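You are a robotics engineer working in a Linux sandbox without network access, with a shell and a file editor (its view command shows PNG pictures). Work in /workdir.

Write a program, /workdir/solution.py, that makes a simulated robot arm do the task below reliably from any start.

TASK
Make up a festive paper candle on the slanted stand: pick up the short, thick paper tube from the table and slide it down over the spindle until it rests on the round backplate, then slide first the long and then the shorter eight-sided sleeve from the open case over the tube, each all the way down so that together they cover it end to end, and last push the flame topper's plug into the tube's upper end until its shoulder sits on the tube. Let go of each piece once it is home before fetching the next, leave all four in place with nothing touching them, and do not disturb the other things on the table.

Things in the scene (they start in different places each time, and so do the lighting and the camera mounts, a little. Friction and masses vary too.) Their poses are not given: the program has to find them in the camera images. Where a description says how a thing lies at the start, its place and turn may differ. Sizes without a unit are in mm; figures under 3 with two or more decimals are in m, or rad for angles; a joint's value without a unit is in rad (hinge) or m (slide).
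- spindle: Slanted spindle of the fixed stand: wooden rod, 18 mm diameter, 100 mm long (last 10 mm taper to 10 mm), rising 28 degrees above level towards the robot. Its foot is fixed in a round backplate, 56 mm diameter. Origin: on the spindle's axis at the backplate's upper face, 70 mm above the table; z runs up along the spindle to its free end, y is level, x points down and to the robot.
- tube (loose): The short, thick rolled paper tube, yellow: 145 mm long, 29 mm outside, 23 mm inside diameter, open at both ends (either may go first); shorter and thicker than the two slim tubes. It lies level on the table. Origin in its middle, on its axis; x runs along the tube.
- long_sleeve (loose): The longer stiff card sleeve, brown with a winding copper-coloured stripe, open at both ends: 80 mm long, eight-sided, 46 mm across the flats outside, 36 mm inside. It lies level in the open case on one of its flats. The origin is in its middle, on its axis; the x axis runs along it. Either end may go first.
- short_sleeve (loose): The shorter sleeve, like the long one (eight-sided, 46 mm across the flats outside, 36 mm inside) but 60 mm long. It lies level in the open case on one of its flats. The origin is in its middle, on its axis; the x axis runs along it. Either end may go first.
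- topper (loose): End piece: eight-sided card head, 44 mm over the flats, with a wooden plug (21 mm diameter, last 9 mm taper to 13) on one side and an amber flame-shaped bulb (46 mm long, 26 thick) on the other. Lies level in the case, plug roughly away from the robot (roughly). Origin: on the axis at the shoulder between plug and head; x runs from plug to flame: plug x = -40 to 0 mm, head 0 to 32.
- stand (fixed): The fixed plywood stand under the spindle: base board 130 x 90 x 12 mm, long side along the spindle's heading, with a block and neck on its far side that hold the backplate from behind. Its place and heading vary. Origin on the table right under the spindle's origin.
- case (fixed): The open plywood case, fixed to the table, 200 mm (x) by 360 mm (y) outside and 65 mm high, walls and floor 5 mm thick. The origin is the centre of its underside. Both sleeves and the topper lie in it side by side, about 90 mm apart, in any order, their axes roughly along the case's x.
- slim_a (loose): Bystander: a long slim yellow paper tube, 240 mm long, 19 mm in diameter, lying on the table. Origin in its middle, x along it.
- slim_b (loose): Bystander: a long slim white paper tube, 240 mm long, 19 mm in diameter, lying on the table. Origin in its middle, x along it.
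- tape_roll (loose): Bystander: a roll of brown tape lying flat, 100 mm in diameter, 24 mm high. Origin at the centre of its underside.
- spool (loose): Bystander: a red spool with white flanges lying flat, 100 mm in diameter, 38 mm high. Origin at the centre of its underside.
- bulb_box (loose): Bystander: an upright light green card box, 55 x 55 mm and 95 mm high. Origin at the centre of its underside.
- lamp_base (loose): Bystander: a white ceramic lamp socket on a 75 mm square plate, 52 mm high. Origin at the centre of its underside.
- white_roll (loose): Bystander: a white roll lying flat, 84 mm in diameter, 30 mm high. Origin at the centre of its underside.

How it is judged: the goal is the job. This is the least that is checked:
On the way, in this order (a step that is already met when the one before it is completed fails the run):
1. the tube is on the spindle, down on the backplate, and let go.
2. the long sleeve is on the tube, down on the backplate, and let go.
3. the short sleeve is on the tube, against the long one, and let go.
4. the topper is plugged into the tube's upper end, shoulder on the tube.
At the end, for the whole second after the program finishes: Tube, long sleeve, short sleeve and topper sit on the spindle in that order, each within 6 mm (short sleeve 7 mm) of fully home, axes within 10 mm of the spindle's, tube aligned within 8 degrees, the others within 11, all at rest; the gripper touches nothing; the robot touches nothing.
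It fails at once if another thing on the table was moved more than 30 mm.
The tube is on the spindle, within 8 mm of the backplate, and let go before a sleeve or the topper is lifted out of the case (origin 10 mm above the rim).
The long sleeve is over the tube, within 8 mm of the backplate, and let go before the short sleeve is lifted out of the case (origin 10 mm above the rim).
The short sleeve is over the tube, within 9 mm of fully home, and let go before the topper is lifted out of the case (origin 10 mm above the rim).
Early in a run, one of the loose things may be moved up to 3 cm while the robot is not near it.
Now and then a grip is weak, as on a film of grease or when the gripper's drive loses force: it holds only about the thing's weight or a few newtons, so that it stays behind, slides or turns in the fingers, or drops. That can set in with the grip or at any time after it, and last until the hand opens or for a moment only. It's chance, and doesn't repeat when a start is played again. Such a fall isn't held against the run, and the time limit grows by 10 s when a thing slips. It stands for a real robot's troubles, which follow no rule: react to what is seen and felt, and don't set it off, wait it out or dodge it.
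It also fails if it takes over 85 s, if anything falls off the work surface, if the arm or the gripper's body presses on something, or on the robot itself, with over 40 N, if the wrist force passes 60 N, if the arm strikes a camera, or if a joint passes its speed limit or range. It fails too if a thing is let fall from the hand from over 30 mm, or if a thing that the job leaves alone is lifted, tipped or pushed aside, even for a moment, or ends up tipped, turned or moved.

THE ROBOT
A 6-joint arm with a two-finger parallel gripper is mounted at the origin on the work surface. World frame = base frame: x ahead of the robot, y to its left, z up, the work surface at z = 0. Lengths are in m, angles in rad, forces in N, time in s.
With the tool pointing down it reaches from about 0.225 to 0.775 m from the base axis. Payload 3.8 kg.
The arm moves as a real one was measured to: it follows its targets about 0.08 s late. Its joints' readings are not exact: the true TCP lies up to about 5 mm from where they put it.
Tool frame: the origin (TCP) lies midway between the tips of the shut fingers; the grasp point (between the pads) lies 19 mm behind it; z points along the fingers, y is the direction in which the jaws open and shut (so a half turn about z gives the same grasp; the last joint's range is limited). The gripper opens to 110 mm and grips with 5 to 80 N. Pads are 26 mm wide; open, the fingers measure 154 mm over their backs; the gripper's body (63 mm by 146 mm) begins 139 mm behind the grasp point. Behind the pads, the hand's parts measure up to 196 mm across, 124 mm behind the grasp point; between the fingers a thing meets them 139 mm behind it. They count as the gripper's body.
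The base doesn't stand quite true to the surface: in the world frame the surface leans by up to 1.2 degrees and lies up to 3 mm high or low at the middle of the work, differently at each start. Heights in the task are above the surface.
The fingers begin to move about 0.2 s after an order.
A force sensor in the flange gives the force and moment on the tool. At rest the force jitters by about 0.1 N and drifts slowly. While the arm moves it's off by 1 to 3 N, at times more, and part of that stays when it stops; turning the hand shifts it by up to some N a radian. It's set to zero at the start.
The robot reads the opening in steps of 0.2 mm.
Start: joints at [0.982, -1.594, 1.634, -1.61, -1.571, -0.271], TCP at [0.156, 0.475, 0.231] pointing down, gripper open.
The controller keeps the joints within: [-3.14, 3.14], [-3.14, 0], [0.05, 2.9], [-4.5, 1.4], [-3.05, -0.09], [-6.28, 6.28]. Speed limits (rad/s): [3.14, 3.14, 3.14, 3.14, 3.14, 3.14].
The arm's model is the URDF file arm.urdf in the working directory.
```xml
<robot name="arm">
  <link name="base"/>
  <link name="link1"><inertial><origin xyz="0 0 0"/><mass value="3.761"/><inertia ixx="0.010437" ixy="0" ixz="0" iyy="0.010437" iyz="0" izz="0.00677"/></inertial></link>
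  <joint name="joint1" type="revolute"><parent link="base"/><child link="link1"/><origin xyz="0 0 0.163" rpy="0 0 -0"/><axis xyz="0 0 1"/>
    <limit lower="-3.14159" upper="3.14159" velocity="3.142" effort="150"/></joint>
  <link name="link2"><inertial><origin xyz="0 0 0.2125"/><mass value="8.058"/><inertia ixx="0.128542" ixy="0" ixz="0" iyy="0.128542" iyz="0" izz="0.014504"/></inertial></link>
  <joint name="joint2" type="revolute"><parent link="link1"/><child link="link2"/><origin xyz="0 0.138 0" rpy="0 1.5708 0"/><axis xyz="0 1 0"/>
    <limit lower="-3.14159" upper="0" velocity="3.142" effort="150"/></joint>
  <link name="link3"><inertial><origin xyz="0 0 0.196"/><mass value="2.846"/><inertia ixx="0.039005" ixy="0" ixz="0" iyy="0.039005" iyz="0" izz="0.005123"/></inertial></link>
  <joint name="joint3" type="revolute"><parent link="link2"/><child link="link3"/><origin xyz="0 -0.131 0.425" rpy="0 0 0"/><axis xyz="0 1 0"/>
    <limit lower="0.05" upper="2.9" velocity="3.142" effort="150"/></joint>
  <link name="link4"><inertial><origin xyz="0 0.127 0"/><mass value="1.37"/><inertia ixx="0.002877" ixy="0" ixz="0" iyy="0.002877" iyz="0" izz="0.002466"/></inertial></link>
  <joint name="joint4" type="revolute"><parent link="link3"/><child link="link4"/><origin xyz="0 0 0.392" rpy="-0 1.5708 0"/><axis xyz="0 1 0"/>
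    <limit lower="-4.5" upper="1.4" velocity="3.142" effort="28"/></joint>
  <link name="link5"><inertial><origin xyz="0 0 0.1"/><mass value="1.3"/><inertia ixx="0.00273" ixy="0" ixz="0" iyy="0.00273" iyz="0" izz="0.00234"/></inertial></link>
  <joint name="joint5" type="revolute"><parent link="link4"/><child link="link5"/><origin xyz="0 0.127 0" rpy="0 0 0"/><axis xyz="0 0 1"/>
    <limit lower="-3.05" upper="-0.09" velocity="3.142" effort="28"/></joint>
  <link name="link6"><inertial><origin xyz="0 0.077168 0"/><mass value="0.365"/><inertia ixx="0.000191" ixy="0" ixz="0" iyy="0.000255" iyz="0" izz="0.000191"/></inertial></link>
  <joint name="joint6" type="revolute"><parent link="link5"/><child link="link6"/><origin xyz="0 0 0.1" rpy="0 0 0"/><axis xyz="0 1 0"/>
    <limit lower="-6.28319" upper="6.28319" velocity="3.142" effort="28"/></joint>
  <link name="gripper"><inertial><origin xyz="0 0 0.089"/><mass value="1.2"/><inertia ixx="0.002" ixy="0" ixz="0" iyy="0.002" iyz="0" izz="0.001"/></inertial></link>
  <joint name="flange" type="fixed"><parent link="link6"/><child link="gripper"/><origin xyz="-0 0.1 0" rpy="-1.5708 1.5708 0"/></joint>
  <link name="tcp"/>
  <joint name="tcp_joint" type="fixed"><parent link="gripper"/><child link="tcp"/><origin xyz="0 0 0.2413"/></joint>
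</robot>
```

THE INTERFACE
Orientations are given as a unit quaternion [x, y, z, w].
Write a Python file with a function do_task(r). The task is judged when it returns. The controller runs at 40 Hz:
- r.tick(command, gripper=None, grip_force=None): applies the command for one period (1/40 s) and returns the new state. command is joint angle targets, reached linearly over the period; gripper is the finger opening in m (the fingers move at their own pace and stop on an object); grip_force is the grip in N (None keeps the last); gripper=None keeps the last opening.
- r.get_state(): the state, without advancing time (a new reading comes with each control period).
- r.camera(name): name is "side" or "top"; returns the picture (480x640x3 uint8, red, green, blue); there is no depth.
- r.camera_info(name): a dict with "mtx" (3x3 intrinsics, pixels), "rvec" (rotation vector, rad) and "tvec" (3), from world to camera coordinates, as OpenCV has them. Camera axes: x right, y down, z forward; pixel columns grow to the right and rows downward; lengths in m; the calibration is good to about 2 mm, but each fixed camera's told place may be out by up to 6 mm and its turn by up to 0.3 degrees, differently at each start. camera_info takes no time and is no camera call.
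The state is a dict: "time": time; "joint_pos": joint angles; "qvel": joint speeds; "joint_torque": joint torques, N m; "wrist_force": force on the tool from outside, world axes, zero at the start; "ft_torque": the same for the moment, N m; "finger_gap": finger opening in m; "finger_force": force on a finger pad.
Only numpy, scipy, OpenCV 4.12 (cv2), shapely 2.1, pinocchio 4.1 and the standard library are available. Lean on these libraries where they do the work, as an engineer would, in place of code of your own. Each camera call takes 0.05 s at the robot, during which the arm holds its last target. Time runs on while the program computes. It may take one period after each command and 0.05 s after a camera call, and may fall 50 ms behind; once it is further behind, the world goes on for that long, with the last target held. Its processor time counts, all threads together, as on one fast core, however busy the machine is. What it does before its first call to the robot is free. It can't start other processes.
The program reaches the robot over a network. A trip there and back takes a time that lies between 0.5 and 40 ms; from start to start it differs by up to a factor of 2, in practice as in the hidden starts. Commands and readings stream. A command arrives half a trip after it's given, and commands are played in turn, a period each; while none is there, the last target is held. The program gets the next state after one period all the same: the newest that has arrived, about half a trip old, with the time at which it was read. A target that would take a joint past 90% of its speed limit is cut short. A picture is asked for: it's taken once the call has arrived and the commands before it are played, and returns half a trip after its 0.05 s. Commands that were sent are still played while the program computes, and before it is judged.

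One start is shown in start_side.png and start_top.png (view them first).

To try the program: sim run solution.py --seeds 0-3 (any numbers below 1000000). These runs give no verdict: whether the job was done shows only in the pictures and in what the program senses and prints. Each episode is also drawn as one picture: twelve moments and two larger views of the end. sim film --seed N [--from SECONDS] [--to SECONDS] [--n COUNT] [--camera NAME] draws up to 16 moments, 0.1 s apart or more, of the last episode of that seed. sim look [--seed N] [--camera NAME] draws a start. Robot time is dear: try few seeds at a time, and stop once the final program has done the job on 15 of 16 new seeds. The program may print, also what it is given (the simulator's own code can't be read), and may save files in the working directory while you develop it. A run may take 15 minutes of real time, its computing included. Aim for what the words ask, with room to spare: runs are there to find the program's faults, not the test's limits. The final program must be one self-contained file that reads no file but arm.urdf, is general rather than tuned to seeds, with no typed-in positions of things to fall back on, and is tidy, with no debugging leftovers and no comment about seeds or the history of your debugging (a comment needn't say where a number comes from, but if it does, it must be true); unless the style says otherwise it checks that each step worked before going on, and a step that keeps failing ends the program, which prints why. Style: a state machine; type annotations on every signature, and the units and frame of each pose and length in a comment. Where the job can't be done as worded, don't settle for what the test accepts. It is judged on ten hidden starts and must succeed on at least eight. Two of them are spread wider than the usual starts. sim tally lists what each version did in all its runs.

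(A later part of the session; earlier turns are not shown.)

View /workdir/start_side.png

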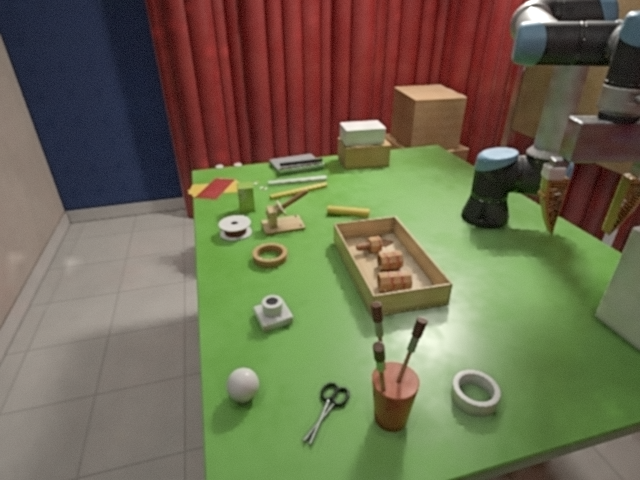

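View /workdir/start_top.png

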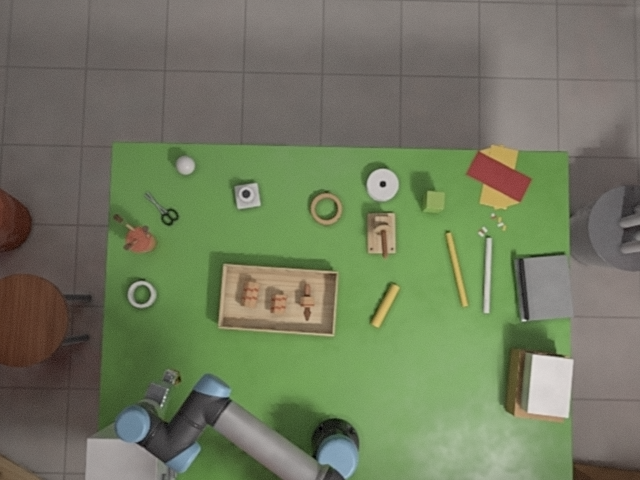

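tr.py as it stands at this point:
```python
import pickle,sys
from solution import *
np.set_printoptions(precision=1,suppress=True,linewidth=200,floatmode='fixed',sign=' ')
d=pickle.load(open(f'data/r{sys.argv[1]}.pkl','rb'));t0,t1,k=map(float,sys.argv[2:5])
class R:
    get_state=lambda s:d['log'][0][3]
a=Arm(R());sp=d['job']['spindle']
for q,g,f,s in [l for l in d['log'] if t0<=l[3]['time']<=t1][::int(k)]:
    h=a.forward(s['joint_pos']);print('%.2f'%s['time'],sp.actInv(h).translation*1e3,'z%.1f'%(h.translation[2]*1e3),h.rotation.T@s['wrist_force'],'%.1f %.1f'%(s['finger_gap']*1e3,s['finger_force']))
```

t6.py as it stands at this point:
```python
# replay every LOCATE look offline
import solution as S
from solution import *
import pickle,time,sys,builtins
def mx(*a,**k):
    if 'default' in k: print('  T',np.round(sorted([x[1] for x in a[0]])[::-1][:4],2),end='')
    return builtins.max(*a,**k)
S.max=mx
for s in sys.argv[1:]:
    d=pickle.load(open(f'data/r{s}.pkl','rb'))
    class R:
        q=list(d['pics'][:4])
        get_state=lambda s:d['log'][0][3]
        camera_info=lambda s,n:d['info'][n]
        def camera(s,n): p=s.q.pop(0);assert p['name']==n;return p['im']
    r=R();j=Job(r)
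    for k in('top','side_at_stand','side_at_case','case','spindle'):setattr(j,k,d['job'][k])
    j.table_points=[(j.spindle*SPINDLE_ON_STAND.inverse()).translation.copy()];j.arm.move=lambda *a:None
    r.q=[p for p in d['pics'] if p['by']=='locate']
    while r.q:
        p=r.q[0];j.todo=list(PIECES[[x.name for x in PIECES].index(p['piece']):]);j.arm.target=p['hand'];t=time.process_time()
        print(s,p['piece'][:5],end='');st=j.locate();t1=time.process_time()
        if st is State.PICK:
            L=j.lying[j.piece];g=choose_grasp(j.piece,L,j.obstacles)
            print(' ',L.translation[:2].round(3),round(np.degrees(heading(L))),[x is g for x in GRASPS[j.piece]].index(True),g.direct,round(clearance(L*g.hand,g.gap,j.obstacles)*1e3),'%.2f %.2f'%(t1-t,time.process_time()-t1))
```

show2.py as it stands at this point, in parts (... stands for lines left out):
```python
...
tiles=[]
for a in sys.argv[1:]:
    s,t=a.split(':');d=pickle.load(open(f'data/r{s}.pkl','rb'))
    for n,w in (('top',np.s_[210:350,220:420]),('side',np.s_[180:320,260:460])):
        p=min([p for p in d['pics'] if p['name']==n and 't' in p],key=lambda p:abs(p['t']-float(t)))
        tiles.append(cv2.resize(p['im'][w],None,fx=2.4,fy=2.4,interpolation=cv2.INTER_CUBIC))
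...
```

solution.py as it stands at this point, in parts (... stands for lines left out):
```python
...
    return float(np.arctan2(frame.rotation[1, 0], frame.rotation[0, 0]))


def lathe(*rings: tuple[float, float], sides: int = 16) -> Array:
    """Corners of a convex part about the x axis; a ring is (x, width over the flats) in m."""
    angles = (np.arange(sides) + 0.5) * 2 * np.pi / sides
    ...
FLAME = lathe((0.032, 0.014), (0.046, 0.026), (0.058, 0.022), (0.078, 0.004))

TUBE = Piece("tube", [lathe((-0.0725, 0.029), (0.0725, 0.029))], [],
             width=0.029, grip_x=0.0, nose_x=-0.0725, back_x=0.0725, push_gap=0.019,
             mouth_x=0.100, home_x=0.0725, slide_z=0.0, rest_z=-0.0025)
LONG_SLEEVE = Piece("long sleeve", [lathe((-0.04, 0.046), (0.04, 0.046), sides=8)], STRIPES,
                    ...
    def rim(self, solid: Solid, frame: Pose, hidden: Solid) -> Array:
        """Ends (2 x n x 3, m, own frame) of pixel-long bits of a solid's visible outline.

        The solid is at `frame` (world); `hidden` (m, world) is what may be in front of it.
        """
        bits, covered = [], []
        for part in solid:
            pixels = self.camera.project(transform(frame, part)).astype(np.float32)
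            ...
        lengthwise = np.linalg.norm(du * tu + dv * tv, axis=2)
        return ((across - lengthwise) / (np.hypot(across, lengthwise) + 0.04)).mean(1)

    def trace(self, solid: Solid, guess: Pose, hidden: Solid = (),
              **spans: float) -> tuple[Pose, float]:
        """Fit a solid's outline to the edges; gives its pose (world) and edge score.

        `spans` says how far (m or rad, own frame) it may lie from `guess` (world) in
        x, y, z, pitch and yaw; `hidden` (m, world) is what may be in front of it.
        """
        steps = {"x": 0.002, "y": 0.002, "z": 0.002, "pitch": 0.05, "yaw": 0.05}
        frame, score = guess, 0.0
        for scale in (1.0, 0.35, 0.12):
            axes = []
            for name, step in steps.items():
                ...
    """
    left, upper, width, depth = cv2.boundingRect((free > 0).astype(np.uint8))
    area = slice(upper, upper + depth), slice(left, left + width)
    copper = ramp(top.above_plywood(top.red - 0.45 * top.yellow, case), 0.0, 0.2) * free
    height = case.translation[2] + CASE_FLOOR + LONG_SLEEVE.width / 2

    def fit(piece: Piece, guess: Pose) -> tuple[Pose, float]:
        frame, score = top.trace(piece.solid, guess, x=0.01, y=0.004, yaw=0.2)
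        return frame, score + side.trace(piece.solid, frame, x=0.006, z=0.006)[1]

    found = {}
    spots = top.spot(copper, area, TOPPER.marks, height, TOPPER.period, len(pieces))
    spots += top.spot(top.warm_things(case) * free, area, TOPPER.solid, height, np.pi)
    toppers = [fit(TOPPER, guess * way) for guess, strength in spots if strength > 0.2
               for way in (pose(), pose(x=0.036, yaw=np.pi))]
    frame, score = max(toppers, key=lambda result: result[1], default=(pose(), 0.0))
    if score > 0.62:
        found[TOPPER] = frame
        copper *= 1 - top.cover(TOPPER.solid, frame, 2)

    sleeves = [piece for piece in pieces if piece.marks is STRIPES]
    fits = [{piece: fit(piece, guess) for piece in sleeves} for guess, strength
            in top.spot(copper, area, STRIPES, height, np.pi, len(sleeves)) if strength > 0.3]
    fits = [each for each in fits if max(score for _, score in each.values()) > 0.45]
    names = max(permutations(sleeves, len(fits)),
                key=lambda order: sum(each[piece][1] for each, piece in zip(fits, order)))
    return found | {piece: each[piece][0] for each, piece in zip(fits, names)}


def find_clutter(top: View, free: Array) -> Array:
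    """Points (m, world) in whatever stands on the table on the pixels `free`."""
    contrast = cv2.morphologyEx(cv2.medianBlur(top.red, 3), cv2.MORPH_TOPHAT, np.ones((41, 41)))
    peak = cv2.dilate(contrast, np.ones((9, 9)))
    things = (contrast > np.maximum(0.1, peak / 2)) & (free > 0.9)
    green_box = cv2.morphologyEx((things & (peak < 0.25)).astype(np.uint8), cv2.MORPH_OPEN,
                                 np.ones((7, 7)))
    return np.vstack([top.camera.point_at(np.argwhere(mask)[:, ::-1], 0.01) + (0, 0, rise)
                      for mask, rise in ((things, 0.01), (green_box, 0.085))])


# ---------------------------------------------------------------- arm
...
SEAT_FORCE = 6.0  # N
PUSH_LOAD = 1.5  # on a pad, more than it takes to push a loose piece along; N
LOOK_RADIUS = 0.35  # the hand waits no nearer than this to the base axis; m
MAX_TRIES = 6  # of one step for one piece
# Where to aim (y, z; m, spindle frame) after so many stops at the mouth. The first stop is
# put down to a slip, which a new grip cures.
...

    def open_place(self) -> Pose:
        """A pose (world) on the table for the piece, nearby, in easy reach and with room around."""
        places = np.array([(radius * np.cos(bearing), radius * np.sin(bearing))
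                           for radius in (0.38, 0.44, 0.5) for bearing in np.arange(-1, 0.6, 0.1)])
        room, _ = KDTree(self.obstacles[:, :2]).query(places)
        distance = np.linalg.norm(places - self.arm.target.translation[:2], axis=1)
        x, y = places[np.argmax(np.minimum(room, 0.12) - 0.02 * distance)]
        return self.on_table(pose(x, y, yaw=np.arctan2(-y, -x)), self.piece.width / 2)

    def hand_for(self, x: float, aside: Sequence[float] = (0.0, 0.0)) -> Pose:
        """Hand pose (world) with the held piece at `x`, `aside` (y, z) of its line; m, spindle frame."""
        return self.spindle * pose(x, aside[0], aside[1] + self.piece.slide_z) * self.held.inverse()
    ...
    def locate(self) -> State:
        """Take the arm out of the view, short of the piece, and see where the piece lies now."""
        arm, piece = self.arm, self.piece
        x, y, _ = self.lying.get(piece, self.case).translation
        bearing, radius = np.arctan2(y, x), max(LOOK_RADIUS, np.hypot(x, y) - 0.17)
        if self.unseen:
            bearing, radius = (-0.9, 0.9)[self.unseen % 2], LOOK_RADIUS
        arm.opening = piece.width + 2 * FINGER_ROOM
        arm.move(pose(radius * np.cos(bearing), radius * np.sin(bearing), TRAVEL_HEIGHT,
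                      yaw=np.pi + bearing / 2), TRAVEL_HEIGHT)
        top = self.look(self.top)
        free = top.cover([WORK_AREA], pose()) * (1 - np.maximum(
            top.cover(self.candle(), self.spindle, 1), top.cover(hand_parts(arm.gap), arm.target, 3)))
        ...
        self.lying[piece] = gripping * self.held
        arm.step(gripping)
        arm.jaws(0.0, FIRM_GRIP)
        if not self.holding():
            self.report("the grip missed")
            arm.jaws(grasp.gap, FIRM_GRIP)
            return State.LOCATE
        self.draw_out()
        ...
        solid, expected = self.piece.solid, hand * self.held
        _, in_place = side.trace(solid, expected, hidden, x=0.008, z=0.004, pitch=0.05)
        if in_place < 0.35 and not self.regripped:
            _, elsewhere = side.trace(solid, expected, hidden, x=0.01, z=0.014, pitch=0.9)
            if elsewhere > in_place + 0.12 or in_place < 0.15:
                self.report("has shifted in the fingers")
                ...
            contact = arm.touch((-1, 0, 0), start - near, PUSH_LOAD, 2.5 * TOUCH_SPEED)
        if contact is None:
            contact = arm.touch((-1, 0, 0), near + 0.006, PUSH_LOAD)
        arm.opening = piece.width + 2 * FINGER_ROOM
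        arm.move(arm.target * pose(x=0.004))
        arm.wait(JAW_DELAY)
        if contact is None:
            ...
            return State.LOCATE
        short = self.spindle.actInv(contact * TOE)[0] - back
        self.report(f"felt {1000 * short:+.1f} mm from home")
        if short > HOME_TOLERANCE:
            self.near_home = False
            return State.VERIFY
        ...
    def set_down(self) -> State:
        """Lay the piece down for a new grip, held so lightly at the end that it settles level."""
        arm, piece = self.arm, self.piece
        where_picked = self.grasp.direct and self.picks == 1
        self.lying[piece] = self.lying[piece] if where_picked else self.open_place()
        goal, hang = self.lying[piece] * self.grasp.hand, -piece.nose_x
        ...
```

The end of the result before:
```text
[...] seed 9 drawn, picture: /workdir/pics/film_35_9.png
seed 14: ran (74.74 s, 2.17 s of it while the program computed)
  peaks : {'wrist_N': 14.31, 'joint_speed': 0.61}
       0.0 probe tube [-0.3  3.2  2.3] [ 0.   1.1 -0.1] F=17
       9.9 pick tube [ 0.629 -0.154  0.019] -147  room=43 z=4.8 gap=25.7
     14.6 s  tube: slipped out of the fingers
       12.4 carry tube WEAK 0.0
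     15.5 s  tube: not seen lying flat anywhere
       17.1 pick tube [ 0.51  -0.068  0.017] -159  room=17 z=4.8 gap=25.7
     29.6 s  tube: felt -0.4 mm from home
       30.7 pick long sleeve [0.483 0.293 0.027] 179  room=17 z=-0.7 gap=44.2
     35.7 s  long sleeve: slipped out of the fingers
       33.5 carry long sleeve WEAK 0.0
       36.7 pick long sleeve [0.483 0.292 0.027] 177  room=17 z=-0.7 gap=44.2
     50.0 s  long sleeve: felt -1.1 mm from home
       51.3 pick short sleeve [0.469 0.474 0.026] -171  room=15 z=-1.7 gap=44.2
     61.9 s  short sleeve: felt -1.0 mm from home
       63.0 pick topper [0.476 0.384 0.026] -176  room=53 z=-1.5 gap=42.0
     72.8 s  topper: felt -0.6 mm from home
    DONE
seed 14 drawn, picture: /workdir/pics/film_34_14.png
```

```bash
cd /workdir; sed -i 's/210:350,220:420/240:380,220:420/' show2.py; python3 show2.py 9:41.5 9:49 5:60 5:64.3 14:15.3 14:17; python3 tr.py 9 41.6 46.6 10; python3 tr.py 5 59.8 60.6 4;  python3 tr.py 5 64.3 68.8 10; sim film --seed 9 --from 42 --to 47 --n 8
```

View /workdir/z1.png

```text
41.61 [ 256.2 -267.5    1.2] z195.1 [ 3.5  0.4 -0.9] 64.1 0.0
42.42 [ 258.1 -262.3   -0.0] z194.9 [ 1.1 -1.8 -1.1] 64.1 0.0
42.67 [ 266.9 -225.4   -4.7] z195.0 [ 1.8  0.1 -0.6] 64.1 0.0
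42.92 [ 277.8 -179.6  -10.6] z195.0 [ 1.4  0.3 -0.9] 64.1 0.0
43.17 [ 289.9 -128.8  -17.2] z195.0 [ 1.2  0.2 -0.7] 64.1 0.0
43.42 [300.5 -84.6 -22.9] z195.0 [-1.3 -0.6 -0.8] 64.1 0.0
43.67 [295.8 -53.2 -49.3] z169.5 [ 2.1 -0.4  2.7] 64.1 0.0
43.92 [ 255.9  -71.7 -119.5] z88.8 [-1.4 -0.0 -3.6] 64.1 0.0
44.17 [ 247.0  -75.5 -133.7] z72.1 [-0.1  0.1 -1.1] 64.1 0.0
44.42 [ 241.5  -78.1 -143.0] z61.2 [ 0.3  0.1  0.4] 64.1 0.0
44.67 [ 235.9  -80.7 -152.5] z50.3 [-0.3  0.3 -0.4] 64.1 0.0
44.92 [ 230.2  -83.3 -161.8] z39.4 [ 0.0  0.9  0.8] 64.1 0.3
45.17 [ 224.6  -85.9 -171.2] z28.5 [ 0.7  0.3  0.1] 64.1 0.2
45.42 [ 219.4  -88.4 -180.1] z18.2 [-0.5  0.6 -0.3] 64.1 0.2
45.67 [ 217.9  -88.5 -182.7] z15.1 [ 0.1 -0.1  0.6] 64.1 0.2
45.92 [ 215.8  -88.5 -186.7] z10.7 [-0.3  0.2  0.0] 64.1 0.2
46.17 [ 213.6  -88.5 -190.6] z6.2 [-0.2  0.0  1.7] 64.1 0.9
46.42 [ 215.0  -88.5 -187.9] z9.2 [-0.3 -0.5 -0.6] 64.1 0.0
59.81 [220.6  -1.8  12.8] z183.9 [-4.0  1.9  3.0] 42.2 22.0
59.91 [216.7   0.1  -2.9] z168.2 [-4.8  1.8  0.9] 42.2 22.0
60.01 [214.0   0.0 -15.6] z155.6 [-5.5  0.4 -0.4] 42.2 22.0
60.11 [213.0  -0.0 -19.4] z151.8 [-4.4  1.1  1.7] 45.5 0.0
60.48 [212.8  -0.0 -19.4] z151.8 [-4.2  1.2  2.2] 47.0 0.0
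60.58 [213.0  -0.0 -18.9] z152.3 [-4.4  1.0  1.1] 47.0 0.0
64.31 [ 318.5 -252.0  -25.7] z195.3 [ 0.8  2.6  0.1] 61.9 0.0
65.15 [ 323.6 -239.3  -28.9] z194.8 [-2.7 -0.9  0.5] 61.9 0.0
65.40 [ 350.3 -146.3  -42.2] z195.0 [-4.0 -0.6  0.9] 61.9 0.0
65.65 [389.7 -10.6 -61.9] z195.2 [-3.0  4.7  1.3] 61.9 0.0
65.90 [ 390.7   45.8 -100.0] z161.7 [-4.1  2.8  3.9] 61.9 0.0
66.15 [ 354.4   45.0 -174.2] z79.1 [-4.2  1.3 -2.1] 61.9 0.0
66.40 [ 347.3   44.9 -186.9] z64.5 [-3.8  1.1  1.3] 61.9 0.0
66.65 [ 342.2   44.7 -196.9] z53.3 [-4.9  1.1  1.0] 61.9 0.0
66.90 [ 337.0   44.5 -206.9] z42.0 [-4.0  0.3  1.7] 61.9 0.0
67.15 [ 331.9   44.4 -216.9] z30.8 [-3.5  1.1  1.5] 61.9 0.0
67.40 [ 326.7   44.2 -226.9] z19.5 [-4.0  1.1  1.9] 61.9 0.0
67.65 [ 322.1   44.0 -236.2] z9.1 [-3.8  0.8  1.0] 61.9 0.0
67.90 [ 320.6   44.0 -238.8] z6.1 [-4.0  0.7  1.8] 61.9 0.0
68.15 [ 318.5   44.0 -242.9] z1.6 [-3.8  1.1  1.1] 61.9 0.0
68.40 [ 316.8   44.1 -245.6] z-1.6 [  7.4   0.1  18.8] 61.9 9.5
68.65 [ 318.3   44.1 -243.1] z1.3 [-3.2  1.3  0.8] 61.4 0.0
picture: /workdir/pics/part_0_9.png
```

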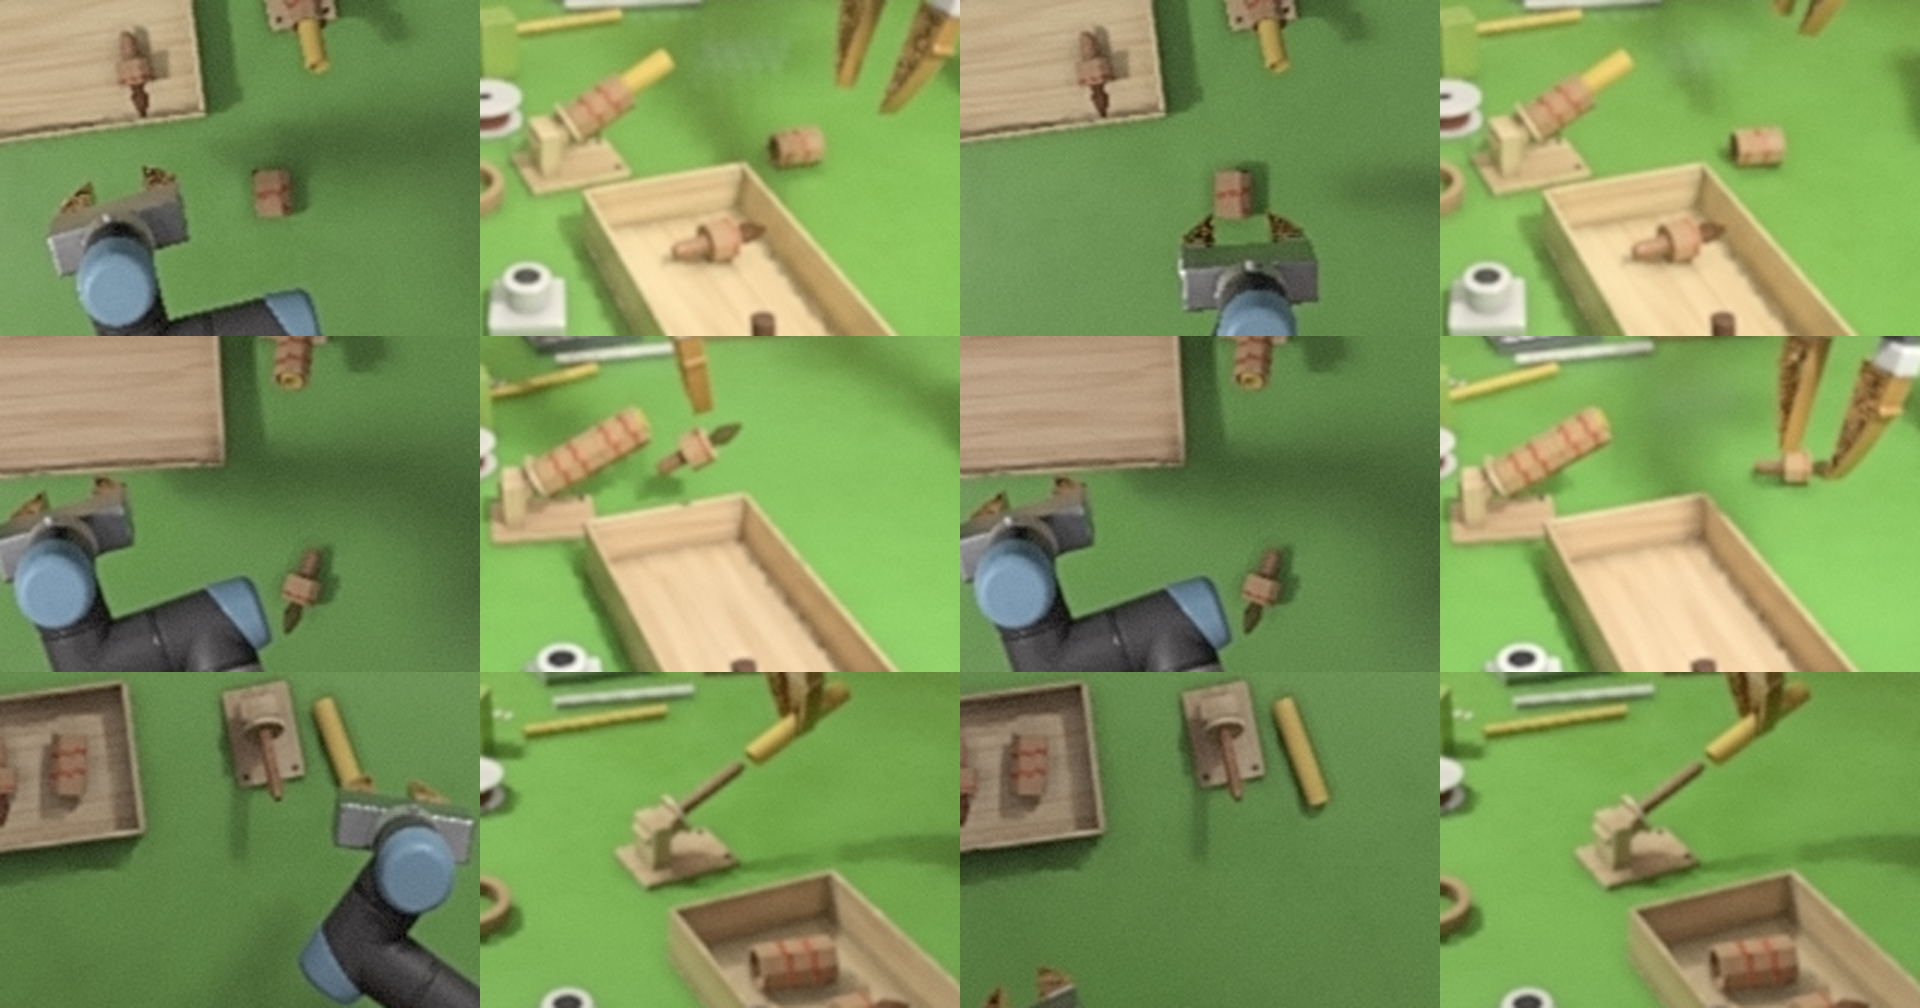

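```bash
cd /workdir; python3 - <<'E'
s=open('solution.py').read()
def cut(a,b,new):
    global s
    i=s.index(a); j=s.index(b,i) if b else len(s); s=s[:i]+new+s[j:]
def rep(a,b):
    global s
    assert a in s,a; s=s.replace(a,b)
rep("hidden: Solid = (),\n              **spans","hidden: Solid = (), stride: float = 1.0,\n              **spans")
rep("""`hidden` (m, world) is what may be in front of it.
        \"\"\"
        steps""","""`hidden` (m, world) is what may be in front of it. A larger
        `stride` makes the first of the three ever finer searches coarser.
        \"\"\"
        steps""")
cut("        for scale in (1.0, 0.35","            grid =","""        counts = [np.ceil(spans.get(name, 0) / (step * stride)) for name, step in steps.items()]
        for scale in (stride, 0.35 * stride, 0.12):
            axes = [np.arange(-n, n + 1) * step * scale for n, step in zip(counts, steps.values())]
            counts = [2 if name in spans else 0 for name in steps]
""")
rep("hidden, x=0.01, z=0.014, pitch=0.9)","hidden, 1.5, x=0.01, z=0.014, pitch=0.9)")
cut("    copper = ramp(top.above","    names = max(","""    copper = ramp(top.above_plywood(top.red - 0.45 * top.yellow, case), 0.0, 0.2)
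    brown = top.warm_things(case)
    height = case.translation[2] + CASE_FLOOR + LONG_SLEEVE.width / 2  # m, world z

    def fit(piece: Piece, guess: Pose, aligned: bool = True) -> tuple[Pose, float]:
        \"\"\"Pose (world) near `guess` (world), and the sum of both views' edge scores.\"\"\"
        if aligned:
            frame, score = top.trace(piece.solid, guess, x=0.01, y=0.004, yaw=0.2)
        else:
            frame, score = top.trace(piece.solid, guess, stride=1.5, x=0.015, y=0.012, yaw=np.pi / 2)
        return frame, score + side.trace(piece.solid, frame, x=0.006, z=0.006)[1]

    found = {}
    spots = top.spot(copper * free, area, TOPPER.marks, height, TOPPER.period, len(pieces))
    spots += top.spot(brown * free, area, TOPPER.solid, height, np.pi)
    toppers = [fit(TOPPER, guess * way) for guess, strength in spots if strength > 0.2
               for way in (pose(), pose(x=0.036, yaw=np.pi))]
    frame, score = max(toppers, key=lambda result: result[1], default=(pose(), 0.0))
    if score > 0.62:
        found[TOPPER] = frame
        free = free * (1 - top.cover(TOPPER.solid, frame, 2))

    # On the green a sleeve shows by its shape, on plywood by its stripes. Once it has rolled,
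    # only one stripe may show, which does not give its heading.
    sleeves = [piece for piece in pieces if piece.marks is STRIPES]
    if not sleeves:
        return found
    guesses = [(guess, False) for guess, strength
               in top.spot(brown * free, area, SHORT_SLEEVE.solid, height, np.pi) if strength > 0.5]
    for guess, _ in guesses:
        free = free * (1 - top.cover(LONG_SLEEVE.solid, guess, 2))
    spots = top.spot(copper * free, area, STRIPES, height, np.pi, len(sleeves) - len(guesses))
    guesses += [(guess, strength > 0.8) for guess, strength in spots if strength > 0.3]
    fits = [{piece: fit(piece, *guess) for piece in sleeves} for guess in guesses]
    fits = [each for each in fits if max(score for _, score in each.values()) > 0.45]
""")
cut("        x, y, _ = self.lying.get","        top = self.look(self.top)","""        arm.opening = piece.width + 2 * FINGER_ROOM
        arm.move(self.waiting_pose(), TRAVEL_HEIGHT)
""")
rep("    def hand_for(self",'''    def waiting_pose(self) -> Pose:
        """A hand pose (world) near the piece from which the arm does not hide it from above."""
        last_seen = self.lying.get(self.piece, self.case)
        angle, radius = bearing(last_seen), LOOK_RADIUS  # rad and m, about the base axis
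        if self.unseen:
            angle = LOOK_ASIDE if self.unseen % 2 else -LOOK_ASIDE
        elif self.picks:
            angle = max(-LOOK_ASIDE, min(angle, bearing(self.arm.target)) - 0.55)
        else:
            radius = max(radius, np.hypot(*last_seen.translation[:2]) - 0.18)
        return pose(radius * np.cos(angle), radius * np.sin(angle), TRAVEL_HEIGHT,
                    yaw=np.pi + angle / 2)

    def hand_for(self''')
rep('''def lathe(''','''def bearing(frame: Pose) -> float:
    """Direction (rad, about the parent's z) in which the frame's origin lies."""
    return float(np.arctan2(frame.translation[1], frame.translation[0]))


def lathe(''')
rep("""np.cos(bearing), radius * np.sin(bearing))
                           for radius in (0.38, 0.44, 0.5) for bearing in""","""np.cos(angle), radius * np.sin(angle))  # m, world
                           for radius in (0.38, 0.44, 0.5) for angle in""")
rep("MAX_TRIES = 6","LOOK_ASIDE = 1.0  # the bearing at which the arm is out of the top view of the work; rad\nMAX_TRIES = 6")
rep("push_gap=0.019","push_gap=0.021")
rep("        where_picked = self","        if not self.holding():\n            return State.LOCATE\n        where_picked = self")
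rep("if short > HOME_TOLERANCE","if abs(short) > HOME_TOLERANCE")
open('solution.py','w').write(s)
E
OMP_NUM_THREADS=1 python3 t6.py 9 5 14; sed -n '/^class Job/,$p' solution.py; awk 'length>100{print FILENAME": "FNR}' solution.py
```

```text
9 tube  [ 0.615 -0.209] -163 0 True 61 0.25 0.00
9 long   T [0.85 0.85 0.76 0.76]  [0.57  0.405] -180 0 True 17 0.53 0.00
9 short  T [0.85 0.84 0.76 0.76]  [0.548 0.312] -168 0 True 20 0.51 0.01
9 short  T [0.85 0.85 0.76 0.75]  [0.378 0.037] -177 0 True 86 0.60 0.00
9 short  T [0.85 0.85 0.75 0.75]  [0.376 0.036] 178 0 True 17 0.62 0.00
9 short  T [0.85 0.85 0.76 0.76]  [0.374 0.037] 176 0 True 14 0.62 0.00
9 short  T [0.83 0.83 0.74 0.74]  [0.375 0.038] 177 0 True 15 0.68 0.00
9 short  T [0.84 0.84 0.75 0.75]  [0.375 0.037] 177 0 True 15 0.61 0.00
5 tube  [ 0.42  -0.207] 175 0 True 97 0.21 0.00
5 long   T [0.93 0.93 0.73 0.71]  [0.537 0.187] 175 0 True 13 0.56 0.01
5 short  T [0.92 0.92 0.73 0.71]  [0.547 0.279] -172 0 True 17 0.53 0.01
5 short  T [0.94 0.94 0.75 0.73]  [0.547 0.257] -171 0 True 38 0.51 0.00
5 toppe  T [0.94 0.74 0.36 0.3 ]  [0.562 0.367] 172 0 True 21 0.29 0.00
5 toppe  T [0.79 0.74]  [ 0.304 -0.01 ] 160 2 False 18 0.27 0.00
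5 toppe  T [0.93 0.84]  [ 0.379 -0.037] 174 0 True 6 0.31 0.00
14 tube  [ 0.629 -0.154] -147 0 True 44 0.22 0.00
14 tube  0.9 s  tube: not seen lying flat anywhere
14 tube  [ 0.51  -0.068] -159 0 True 18 0.23 0.00
14 long   T [1.   1.   0.86 0.86]  [0.483 0.292] 179 0 True 17 0.47 0.01
14 long   T [1.   1.   0.88 0.87]  [0.483 0.291] 177 0 True 17 0.46 0.01
14 short  T [1.03 1.02 0.88 0.88]  [0.469 0.474] -171 0 True 15 0.40 0.01
14 toppe  T [1.   0.87 0.25 0.16]  [0.476 0.384] -176 0 True 54 0.29 0.01
class Job:
    """The state machine. Each step is a method that checks its work and names the next state."""

    def __init__(self, robot: Any) -> None:
        self.robot = robot
        self.arm = Arm(robot)
        self.top = Camera.of(robot, "top")
        self.side_at_stand = self.side_at_case = Camera.of(robot, "side")  # corrected per place
        self.first_top, self.first_side = self.look(self.top), self.look(self.side_at_stand)
        self.todo = list(PIECES)
        self.case = self.spindle = pose()  # world; set by the survey and the probing
        self.table_points: list[Array] = []  # felt points of the table; m, world
        self.lying: dict[Piece, Pose] = {}  # where the pieces were last seen; world
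        self.obstacles = np.zeros((0, 3))  # points in all but this piece; m, world
        self.grasp = GRASPS[TUBE][0]  # how this piece is held
        self.near_home = False  # whether it stayed in the fingers to the end of its insertion
        self.regripped = False  # whether it was laid down for looking shifted
        self.picks = 0  # how often it was picked
        self.blocked = 0  # its insertions that stopped at the mouth
        self.unseen = 0  # looks in a row that did not show it

    @property
    def piece(self) -> Piece:
        """The piece that is being worked on."""
        return self.todo[0]

    @property
    def held(self) -> Pose:
        """The gripped piece in the hand frame."""
        return self.grasp.hand.inverse()

    def run(self) -> None:
        """Step through the states until the candle is made; raises StepFailed otherwise."""
        steps: dict[State, Callable[[], State]] = {
            State.SURVEY: self.survey, State.PROBE: self.probe, State.LOCATE: self.locate,
            State.PICK: self.pick, State.CARRY: self.carry, State.INSPECT: self.inspect,
            State.INSERT: self.insert, State.VERIFY: self.verify, State.SET_DOWN: self.set_down}
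        state, tries = State.SURVEY, Counter()
        while state is not State.DONE:
            tries[state, self.piece] += 1
            if tries[state, self.piece] > MAX_TRIES:
                raise StepFailed(f"the {self.piece.name} is not home after "
                                 f"{MAX_TRIES} tries at {state.name}")
            state = steps[state]()

    # ------------------------------------------------------------ helpers

    def report(self, news: str) -> None:
        """Print what became of the current piece."""
        print(f"{self.arm.state['time']:5.1f} s  {self.piece.name}: {news}")

    def look(self, camera: Camera) -> View:
        """The mean of two pictures."""
        return View(camera, np.mean([self.robot.camera(camera.name) for _ in range(2)], 0))

    def on_table(self, seen: Pose, height: float) -> Pose:
        """Pose (world) of a thing seen from above at `seen` (world), `height` (m) off the table."""
        middle = np.mean(self.table_points, 0)
        spread = self.table_points - middle
        slope = np.linalg.solve(spread[:, :2].T @ spread[:, :2] + 0.03 ** 2 * np.eye(2),
                                spread[:, :2].T @ spread[:, 2])
        z = middle[2] + slope @ (seen.translation - middle)[:2] + height
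        place = self.top.point_at(self.top.project(seen.translation), z)
        return pose(*place, roll=slope[1], pitch=-slope[0]) * pose(yaw=heading(seen))

    def holding(self) -> bool:
        """Whether the fingers are as far apart as the piece is wide."""
        return abs(self.arm.gap + PAD_GIVE - self.grasp.width) < 0.005

    def candle(self) -> Solid:
        """The spindle with the pieces that are home; m, spindle frame."""
        return [SPINDLE, BACKPLATE] + [part + (done.home_x, 0, done.rest_z) for done in PIECES
                                       if done not in self.todo for part in done.solid]

    def floor_under(self, frame: Pose) -> float:
        """Height (m) above the table of what a piece at `frame` (world) lies on."""
        inside = np.abs(self.case.actInv(frame).translation) < CASE.max(0)
        return CASE_FLOOR if inside[:2].all() else 0.0

    def open_place(self) -> Pose:
        """A pose (world) on the table for the piece, nearby, in easy reach and with room around."""
        places = np.array([(radius * np.cos(angle), radius * np.sin(angle))  # m, world
                           for radius in (0.38, 0.44, 0.5) for angle in np.arange(-1, 0.6, 0.1)])
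        room, _ = KDTree(self.obstacles[:, :2]).query(places)
        distance = np.linalg.norm(places - self.arm.target.translation[:2], axis=1)
        x, y = places[np.argmax(np.minimum(room, 0.12) - 0.02 * distance)]
        return self.on_table(pose(x, y, yaw=np.arctan2(-y, -x)), self.piece.width / 2)

    def waiting_pose(self) -> Pose:
        """A hand pose (world) near the piece from which the arm does not hide it from above."""
        last_seen = self.lying.get(self.piece, self.case)
        angle, radius = bearing(last_seen), LOOK_RADIUS  # rad and m, about the base axis
        if self.unseen:
            angle = LOOK_ASIDE if self.unseen % 2 else -LOOK_ASIDE
        elif self.picks:
            angle = max(-LOOK_ASIDE, min(angle, bearing(self.arm.target)) - 0.55)
        else:
            radius = max(radius, np.hypot(*last_seen.translation[:2]) - 0.18)
        return pose(radius * np.cos(angle), radius * np.sin(angle), TRAVEL_HEIGHT,
                    yaw=np.pi + angle / 2)

    def hand_for(self, x: float, aside: Sequence[float] = (0.0, 0.0)) -> Pose:
        """Hand pose (world) with the held piece at `x`, `aside` (y, z) of its line; m, spindle frame."""
        return self.spindle * pose(x, aside[0], aside[1] + self.piece.slide_z) * self.held.inverse()

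    def pinch(self) -> Array:
        """Centre the jaws on the spindle, then open them a little; gives the TCP (m, world)."""
        arm = self.arm
        arm.jaws(0.0, LIGHT_GRIP)
        for _ in range(6):
            pushed = arm.target.actInv(arm.hand).translation[1]  # the arm yields to the pinch
            slack = (arm.gap + PAD_GIVE - SPINDLE_WIDTH) / 2
            if slack < -0.003:
                break
            if slack < 0.0007 and abs(pushed) < 0.0003:
                centre = arm.hand.translation.copy()
                arm.opening = SPINDLE_WIDTH + 0.008
                arm.wait(JAW_DELAY)
                return centre
            arm.move(arm.target * pose(y=pushed + np.sign(pushed) * max(slack, 0.0)))
            arm.wait(ARM_DELAY)
        raise StepFailed("the fingers do not find the spindle between them")

    def feel(self, direction: Sequence[float], reach: float, corner: Array) -> Array:
        """Touch the stand within `reach` (m) along `direction` (hand frame) and back off.

        Gives the point (m, world) at which `corner` (m, hand frame) met it.
        """
        contact = self.arm.touch(direction, reach)
        if contact is None:
            raise StepFailed("the fingertips do not meet the stand where it was seen")
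        self.arm.move(self.arm.target * pose(*(-0.004 * np.array(direction))))
        return contact * corner

    def draw_out(self) -> None:
        """If the gripped piece lies under the candle, draw it clear just above the table."""
        stand = self.spindle * SPINDLE_ON_STAND.inverse()
        corners = transform(stand.actInv(self.arm.target * self.held), np.vstack(self.piece.solid))
        low, high = corners.min(0), corners.max(0)
        tip = transform(SPINDLE_ON_STAND, np.vstack(self.candle()))[:, 0].max()  # m, stand frame
        if low[0] < tip and high[0] > 0 and low[1] < 0.025 and high[1] > -0.025:
            self.arm.move(shifted(self.arm.target, (0, 0, 0.005)))
            way = stand.rotation[:, 0] * (tip - low[0])
            self.arm.move(shifted(self.arm.target, way), pace=0.5)

    def slide(self, aside: Array) -> tuple[float, bool]:
        """Slide the held piece down its line, from `aside` (y, z; m, spindle frame) of it.

        Yields to sideways forces. Gives the x (m, spindle frame) that its origin has reached
        if it has not slipped, and whether something stopped it.
        """
        arm, piece = self.arm, self.piece
        rest = arm.wait(3 * PERIOD)
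        x, speed, stopped = piece.entry_x + STAND_OFF, 0.0, False
        while x > piece.home_x - 0.009 and self.holding() and not stopped:
            careful = abs(x - piece.entry_x + 0.002) < 0.009 or x < piece.home_x + 0.009
            speed += np.clip((TOUCH_SPEED if careful else SLIDE_SPEED) - speed, -0.01, 0.006)
            x -= speed * PERIOD
            arm.step(self.hand_for(x, aside))
            force = self.spindle.rotation.T @ (arm.force - rest)
            aside = aside + 0.0007 * PERIOD * (force[1:] - np.clip(force[1:], -2.0, 2.0))
            stopped = force[0] > SEAT_FORCE or np.linalg.norm(force) > 3 * SEAT_FORCE
        reached = self.spindle.actInv(arm.hand * self.held).translation[0]
        arm.step(self.hand_for(reached, aside))
        return reached, stopped

    # ------------------------------------------------------------ states

    def survey(self) -> State:
        """Find the case, the stand and the tube in the first top picture."""
        self.case, stand = find_fixtures(self.first_top)
        self.spindle = stand * SPINDLE_ON_STAND
        tube = find_tube(self.first_top, self.case, np.ones_like(self.first_top.red))
        self.lying[TUBE] = stand if tube is None else tube
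        return State.PROBE

    def probe(self) -> State:
        """Measure the spindle by touch, and correct the cameras by it.

        Two pinches give its heading, two touches on top its slope, one on the backplate its foot.
        """
        arm, seen = self.arm, self.spindle
        arm.opening = 0.075
        arm.move(seen * pose(x=0.038, z=-0.017), TRAVEL_HEIGHT)
        low = seen.actInv(self.pinch())
        arm.move(arm.target * pose(x=0.036))
        high = seen.actInv(self.pinch())
        frame = seen * pose(*low[:2], yaw=np.arctan2(high[1] - low[1], high[0] - low[0]))

        arm.move(frame * pose(x=0.024, z=0.031))
        arm.jaws(0.002, FIRM_GRIP)
        high = frame.actInv(self.feel((0, 0, -1), 0.04, HEEL))
        arm.move(arm.target * pose(x=-0.03))
        low = frame.actInv(self.feel((0, 0, -1), 0.01, HEEL))
        frame = frame * pose(x=low[0], z=low[2] - SPINDLE_WIDTH / 2,
                             pitch=-np.arctan2(high[2] - low[2], high[0] - low[0]))
        foot = frame.actInv(self.feel((-1, 0, 0), 0.045, TOE))
        self.spindle = frame * pose(x=foot[0])
        self.top = self.top.corrected(seen, self.spindle)
        self.case = shifted(self.case, self.spindle.translation - seen.translation)
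        if np.linalg.norm(pin.log3(seen.actInv(self.spindle).rotation)) > np.radians(3):
            self.report("the spindle's felt direction is not the seen one")
            self.spindle = Pose(seen.rotation, self.spindle.translation)
            return State.PROBE

        stand = self.spindle * SPINDLE_ON_STAND.inverse()
        self.table_points = [stand * np.array([x, 0.0, 0.0]) for x in (0.0, 0.05)]
        from_side, _ = self.first_side.trace([SPINDLE], self.spindle, [transform(self.case, CASE)],
                                             x=0.02, z=0.02)
        self.side_at_stand = self.first_side.camera.corrected(from_side, self.spindle)
        from_side, _ = self.first_side.trace([CASE], self.case, x=0.024, z=0.03)
        from_side, _ = self.first_side.trace([CASE], from_side, x=0.004, y=0.01, z=0.006)
        self.side_at_case = self.first_side.camera.corrected(from_side, self.case)
        return State.LOCATE

    def locate(self) -> State:
        """Take the arm out of the view, short of the piece, and see where the piece lies now."""
        arm, piece = self.arm, self.piece
        arm.opening = piece.width + 2 * FINGER_ROOM
        arm.move(self.waiting_pose(), TRAVEL_HEIGHT)
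        top = self.look(self.top)
        free = top.cover([WORK_AREA], pose()) * (1 - np.maximum(
            top.cover(self.candle(), self.spindle, 1), top.cover(hand_parts(arm.gap), arm.target, 3)))
        if piece is TUBE:
            tube = find_tube(top, self.case, free)
            found = {} if tube is None else {TUBE: tube}
        else:
            new = cv2.morphologyEx((top.red - self.first_top.red > 0.08).astype(np.float32),
                                   cv2.MORPH_OPEN, np.ones((2, 2)))
            where = np.maximum(cv2.dilate(new, np.ones((9, 9))), top.cover([CASE], self.case))
            found = find_card_pieces(top, self.look(self.side_at_case), self.case, free * where,
                                     self.todo)
        for other, seen in found.items():
            frame = self.on_table(seen, self.floor_under(seen) + other.width / 2)
            self.lying[other] = frame if other is TOPPER else towards_robot(frame)
        if piece not in found:
            self.unseen += 1
            self.report("not seen lying flat anywhere")
            return State.LOCATE

        self.unseen = 0
        stand = self.spindle * SPINDLE_ON_STAND.inverse()
        for solid, frame in (([CASE], self.case), (STAND, stand), (piece.solid, found[piece])):
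            free *= 1 - top.cover(solid, frame, 2)
        known = [(CASE_WALLS, self.case), ([BOARD], stand), (self.candle(), self.spindle)]
        known += [(other.solid, self.lying[other]) for other in found if other is not piece]
        self.obstacles = np.vstack([find_clutter(top, free)] + [
            transform(frame, box_points(part)) for solid, frame in known for part in solid])
        return State.PICK

    def pick(self) -> State:
        """Straddle the piece, touch the surface it lies on, lift the tips a little and grip."""
        arm, piece, lying = self.arm, self.piece, self.lying[self.piece]
        self.grasp = grasp = choose_grasp(piece, lying, self.obstacles)
        goal, arm.opening = lying * grasp.hand, grasp.gap
        above, contact = shifted(goal, (0, 0, 0.008)), None
        self.picks += 1
        if self.picks == 1 and grasp.direct:
            arm.move(above, TRAVEL_HEIGHT)
        else:
            along = TOOL_IN_HAND.rotation[:, 2]
            arm.move(above * pose(*(-0.06 * along)), TRAVEL_HEIGHT)
            contact = arm.touch(along, 0.06, PUSH_LOAD, 2.5 * TOUCH_SPEED)
        if contact is None:
            contact = arm.touch(-goal.rotation[2], 0.025, load=0.5)
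        if contact is None:
            raise StepFailed(f"the fingertips meet no surface beside the {piece.name}")
        high = contact.translation[2] + TIP_LIFT - goal.translation[2]  # of the surface met; m
        if self.picks == 1:
            below = self.floor_under(lying) + piece.width / 2
            self.table_points.append(lying.translation + (0, 0, high - below))
        elif high > 0.007:
            self.grasp = replace(grasp, hand=shifted(grasp.hand, (0, 0, high)), direct=False)
        gripping = shifted(Pose(goal.rotation, contact.translation), (0, 0, TIP_LIFT))
        self.lying[piece] = gripping * self.held
        arm.step(gripping)
        arm.jaws(0.0, FIRM_GRIP)
        if not self.holding():
            self.report("the grip missed")
            arm.jaws(grasp.gap, FIRM_GRIP)
            return State.LOCATE
        self.draw_out()
        return State.CARRY if self.grasp.direct else State.SET_DOWN

    def carry(self) -> State:
        """Bring the piece in line with the spindle, just short of the mouth."""
        self.arm.move(self.hand_for(self.piece.entry_x + STAND_OFF), TRAVEL_HEIGHT, CARRY_PACE)
        self.arm.wait(ARM_DELAY)
        if self.holding():
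            return State.INSPECT
        self.report("slipped out of the fingers")
        return State.LOCATE

    def inspect(self) -> State:
        """See from the side whether the piece has slid or turned far in the fingers.

        The view can mislead, so it is believed once per piece; after that, touch decides.
        """
        side, hand = self.look(self.side_at_stand), self.arm.target
        hidden = [transform(hand, part) for part in hand_parts(self.arm.gap)]
        solid, expected = self.piece.solid, hand * self.held
        _, in_place = side.trace(solid, expected, hidden, x=0.008, z=0.004, pitch=0.05)
        if in_place < 0.35 and not self.regripped:
            _, elsewhere = side.trace(solid, expected, hidden, 1.5, x=0.01, z=0.014, pitch=0.9)
            if elsewhere > in_place + 0.12 or in_place < 0.15:
                self.report("has shifted in the fingers")
                self.regripped = True
                return State.SET_DOWN
        return State.INSERT

    def insert(self) -> State:
        """Slide the piece on until it stops, and let go if it is well past the mouth."""
        arm, piece = self.arm, self.piece
        aside = np.array(AIMS[self.blocked])
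        arm.move(self.hand_for(piece.entry_x + STAND_OFF, aside))
        reached, stopped = self.slide(aside)
        if stopped and self.holding() and reached > (piece.entry_x + 2 * piece.home_x) / 3:
            self.report(f"stopped {1000 * (reached - piece.home_x):.0f} mm short of home")
            self.blocked += 1
            arm.move(arm.target * pose(x=piece.entry_x + 2 * STAND_OFF - reached))
            return State.SET_DOWN
        self.near_home = self.holding()
        arm.jaws(piece.width + 2 * FINGER_ROOM, FIRM_GRIP)
        if reached > piece.entry_x:
            self.report("slipped out of the fingers")
            return State.LOCATE
        return State.VERIFY

    def verify(self) -> State:
        """Feel for the piece's back with the fingertips, which push it on if it stayed behind."""
        arm, piece = self.arm, self.piece
        back = piece.home_x + piece.back_x  # where its back belongs; m, spindle frame
        near = 0.008
        start = near if self.near_home else near + piece.entry_x - piece.home_x
        arm.move(self.spindle * pose(x=back + start, z=piece.rest_z - 0.008) * pose(*-TOE))
        arm.jaws(piece.push_gap, LIGHT_GRIP)
        if arm.state["finger_force"] > PUSH_LOAD:
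            self.report("stayed behind")
            arm.jaws(piece.width + 2 * FINGER_ROOM, LIGHT_GRIP)
            self.near_home = False
            return State.VERIFY
        contact = None
        if not self.near_home:
            contact = arm.touch((-1, 0, 0), start - near, PUSH_LOAD, 2.5 * TOUCH_SPEED)
        if contact is None:
            contact = arm.touch((-1, 0, 0), near + 0.006, PUSH_LOAD)
        arm.opening = piece.width + 2 * FINGER_ROOM
        arm.move(arm.target * pose(x=0.004))
        arm.wait(JAW_DELAY)
        if contact is None:
            self.report("is not on the spindle")
            return State.LOCATE
        short = self.spindle.actInv(contact * TOE)[0] - back
        self.report(f"felt {1000 * short:+.1f} mm from home")
        if abs(short) > HOME_TOLERANCE:
            self.near_home = False
            return State.VERIFY
        self.todo.pop(0)
        self.picks, self.blocked, self.regripped = 0, 0, False
        if self.todo:
            return State.LOCATE
        arm.move(shifted(arm.target, finger_line(arm.target) * 0.09))
        return State.DONE

    def set_down(self) -> State:
        """Lay the piece down for a new grip, held so lightly at the end that it settles level."""
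        arm, piece = self.arm, self.piece
        if not self.holding():
            return State.LOCATE
        where_picked = self.grasp.direct and self.picks == 1
        self.lying[piece] = self.lying[piece] if where_picked else self.open_place()
        goal, hang = self.lying[piece] * self.grasp.hand, -piece.nose_x
        arm.move(shifted(goal, (0, 0, hang)), TRAVEL_HEIGHT + 0.02, CARRY_PACE)
        rest = arm.wait(ARM_DELAY)
        for z in np.arange(hang, 0.0, -2 * TOUCH_SPEED * PERIOD):
            force = np.linalg.norm(arm.force - rest)
            if force > 3 * SEAT_FORCE or not self.holding():
                break
            if force > SEAT_FORCE / 2:
                arm.grip = LIGHT_GRIP
            arm.step(shifted(goal, (0, 0, z)))
        arm.jaws(self.grasp.gap, LIGHT_GRIP)
        return State.LOCATE


def do_task(r: Any) -> None:
    """Make the candle with the robot `r`, or print why that failed."""
    try:
        Job(r).run()
    except StepFailed as reason:
        print(f"Stopped: {reason}")
    else:
        print("The candle is made.")
solution.py: 385
solution.py: 432
solution.py: 477
solution.py: 521
solution.py: 798
solution.py: 918
```

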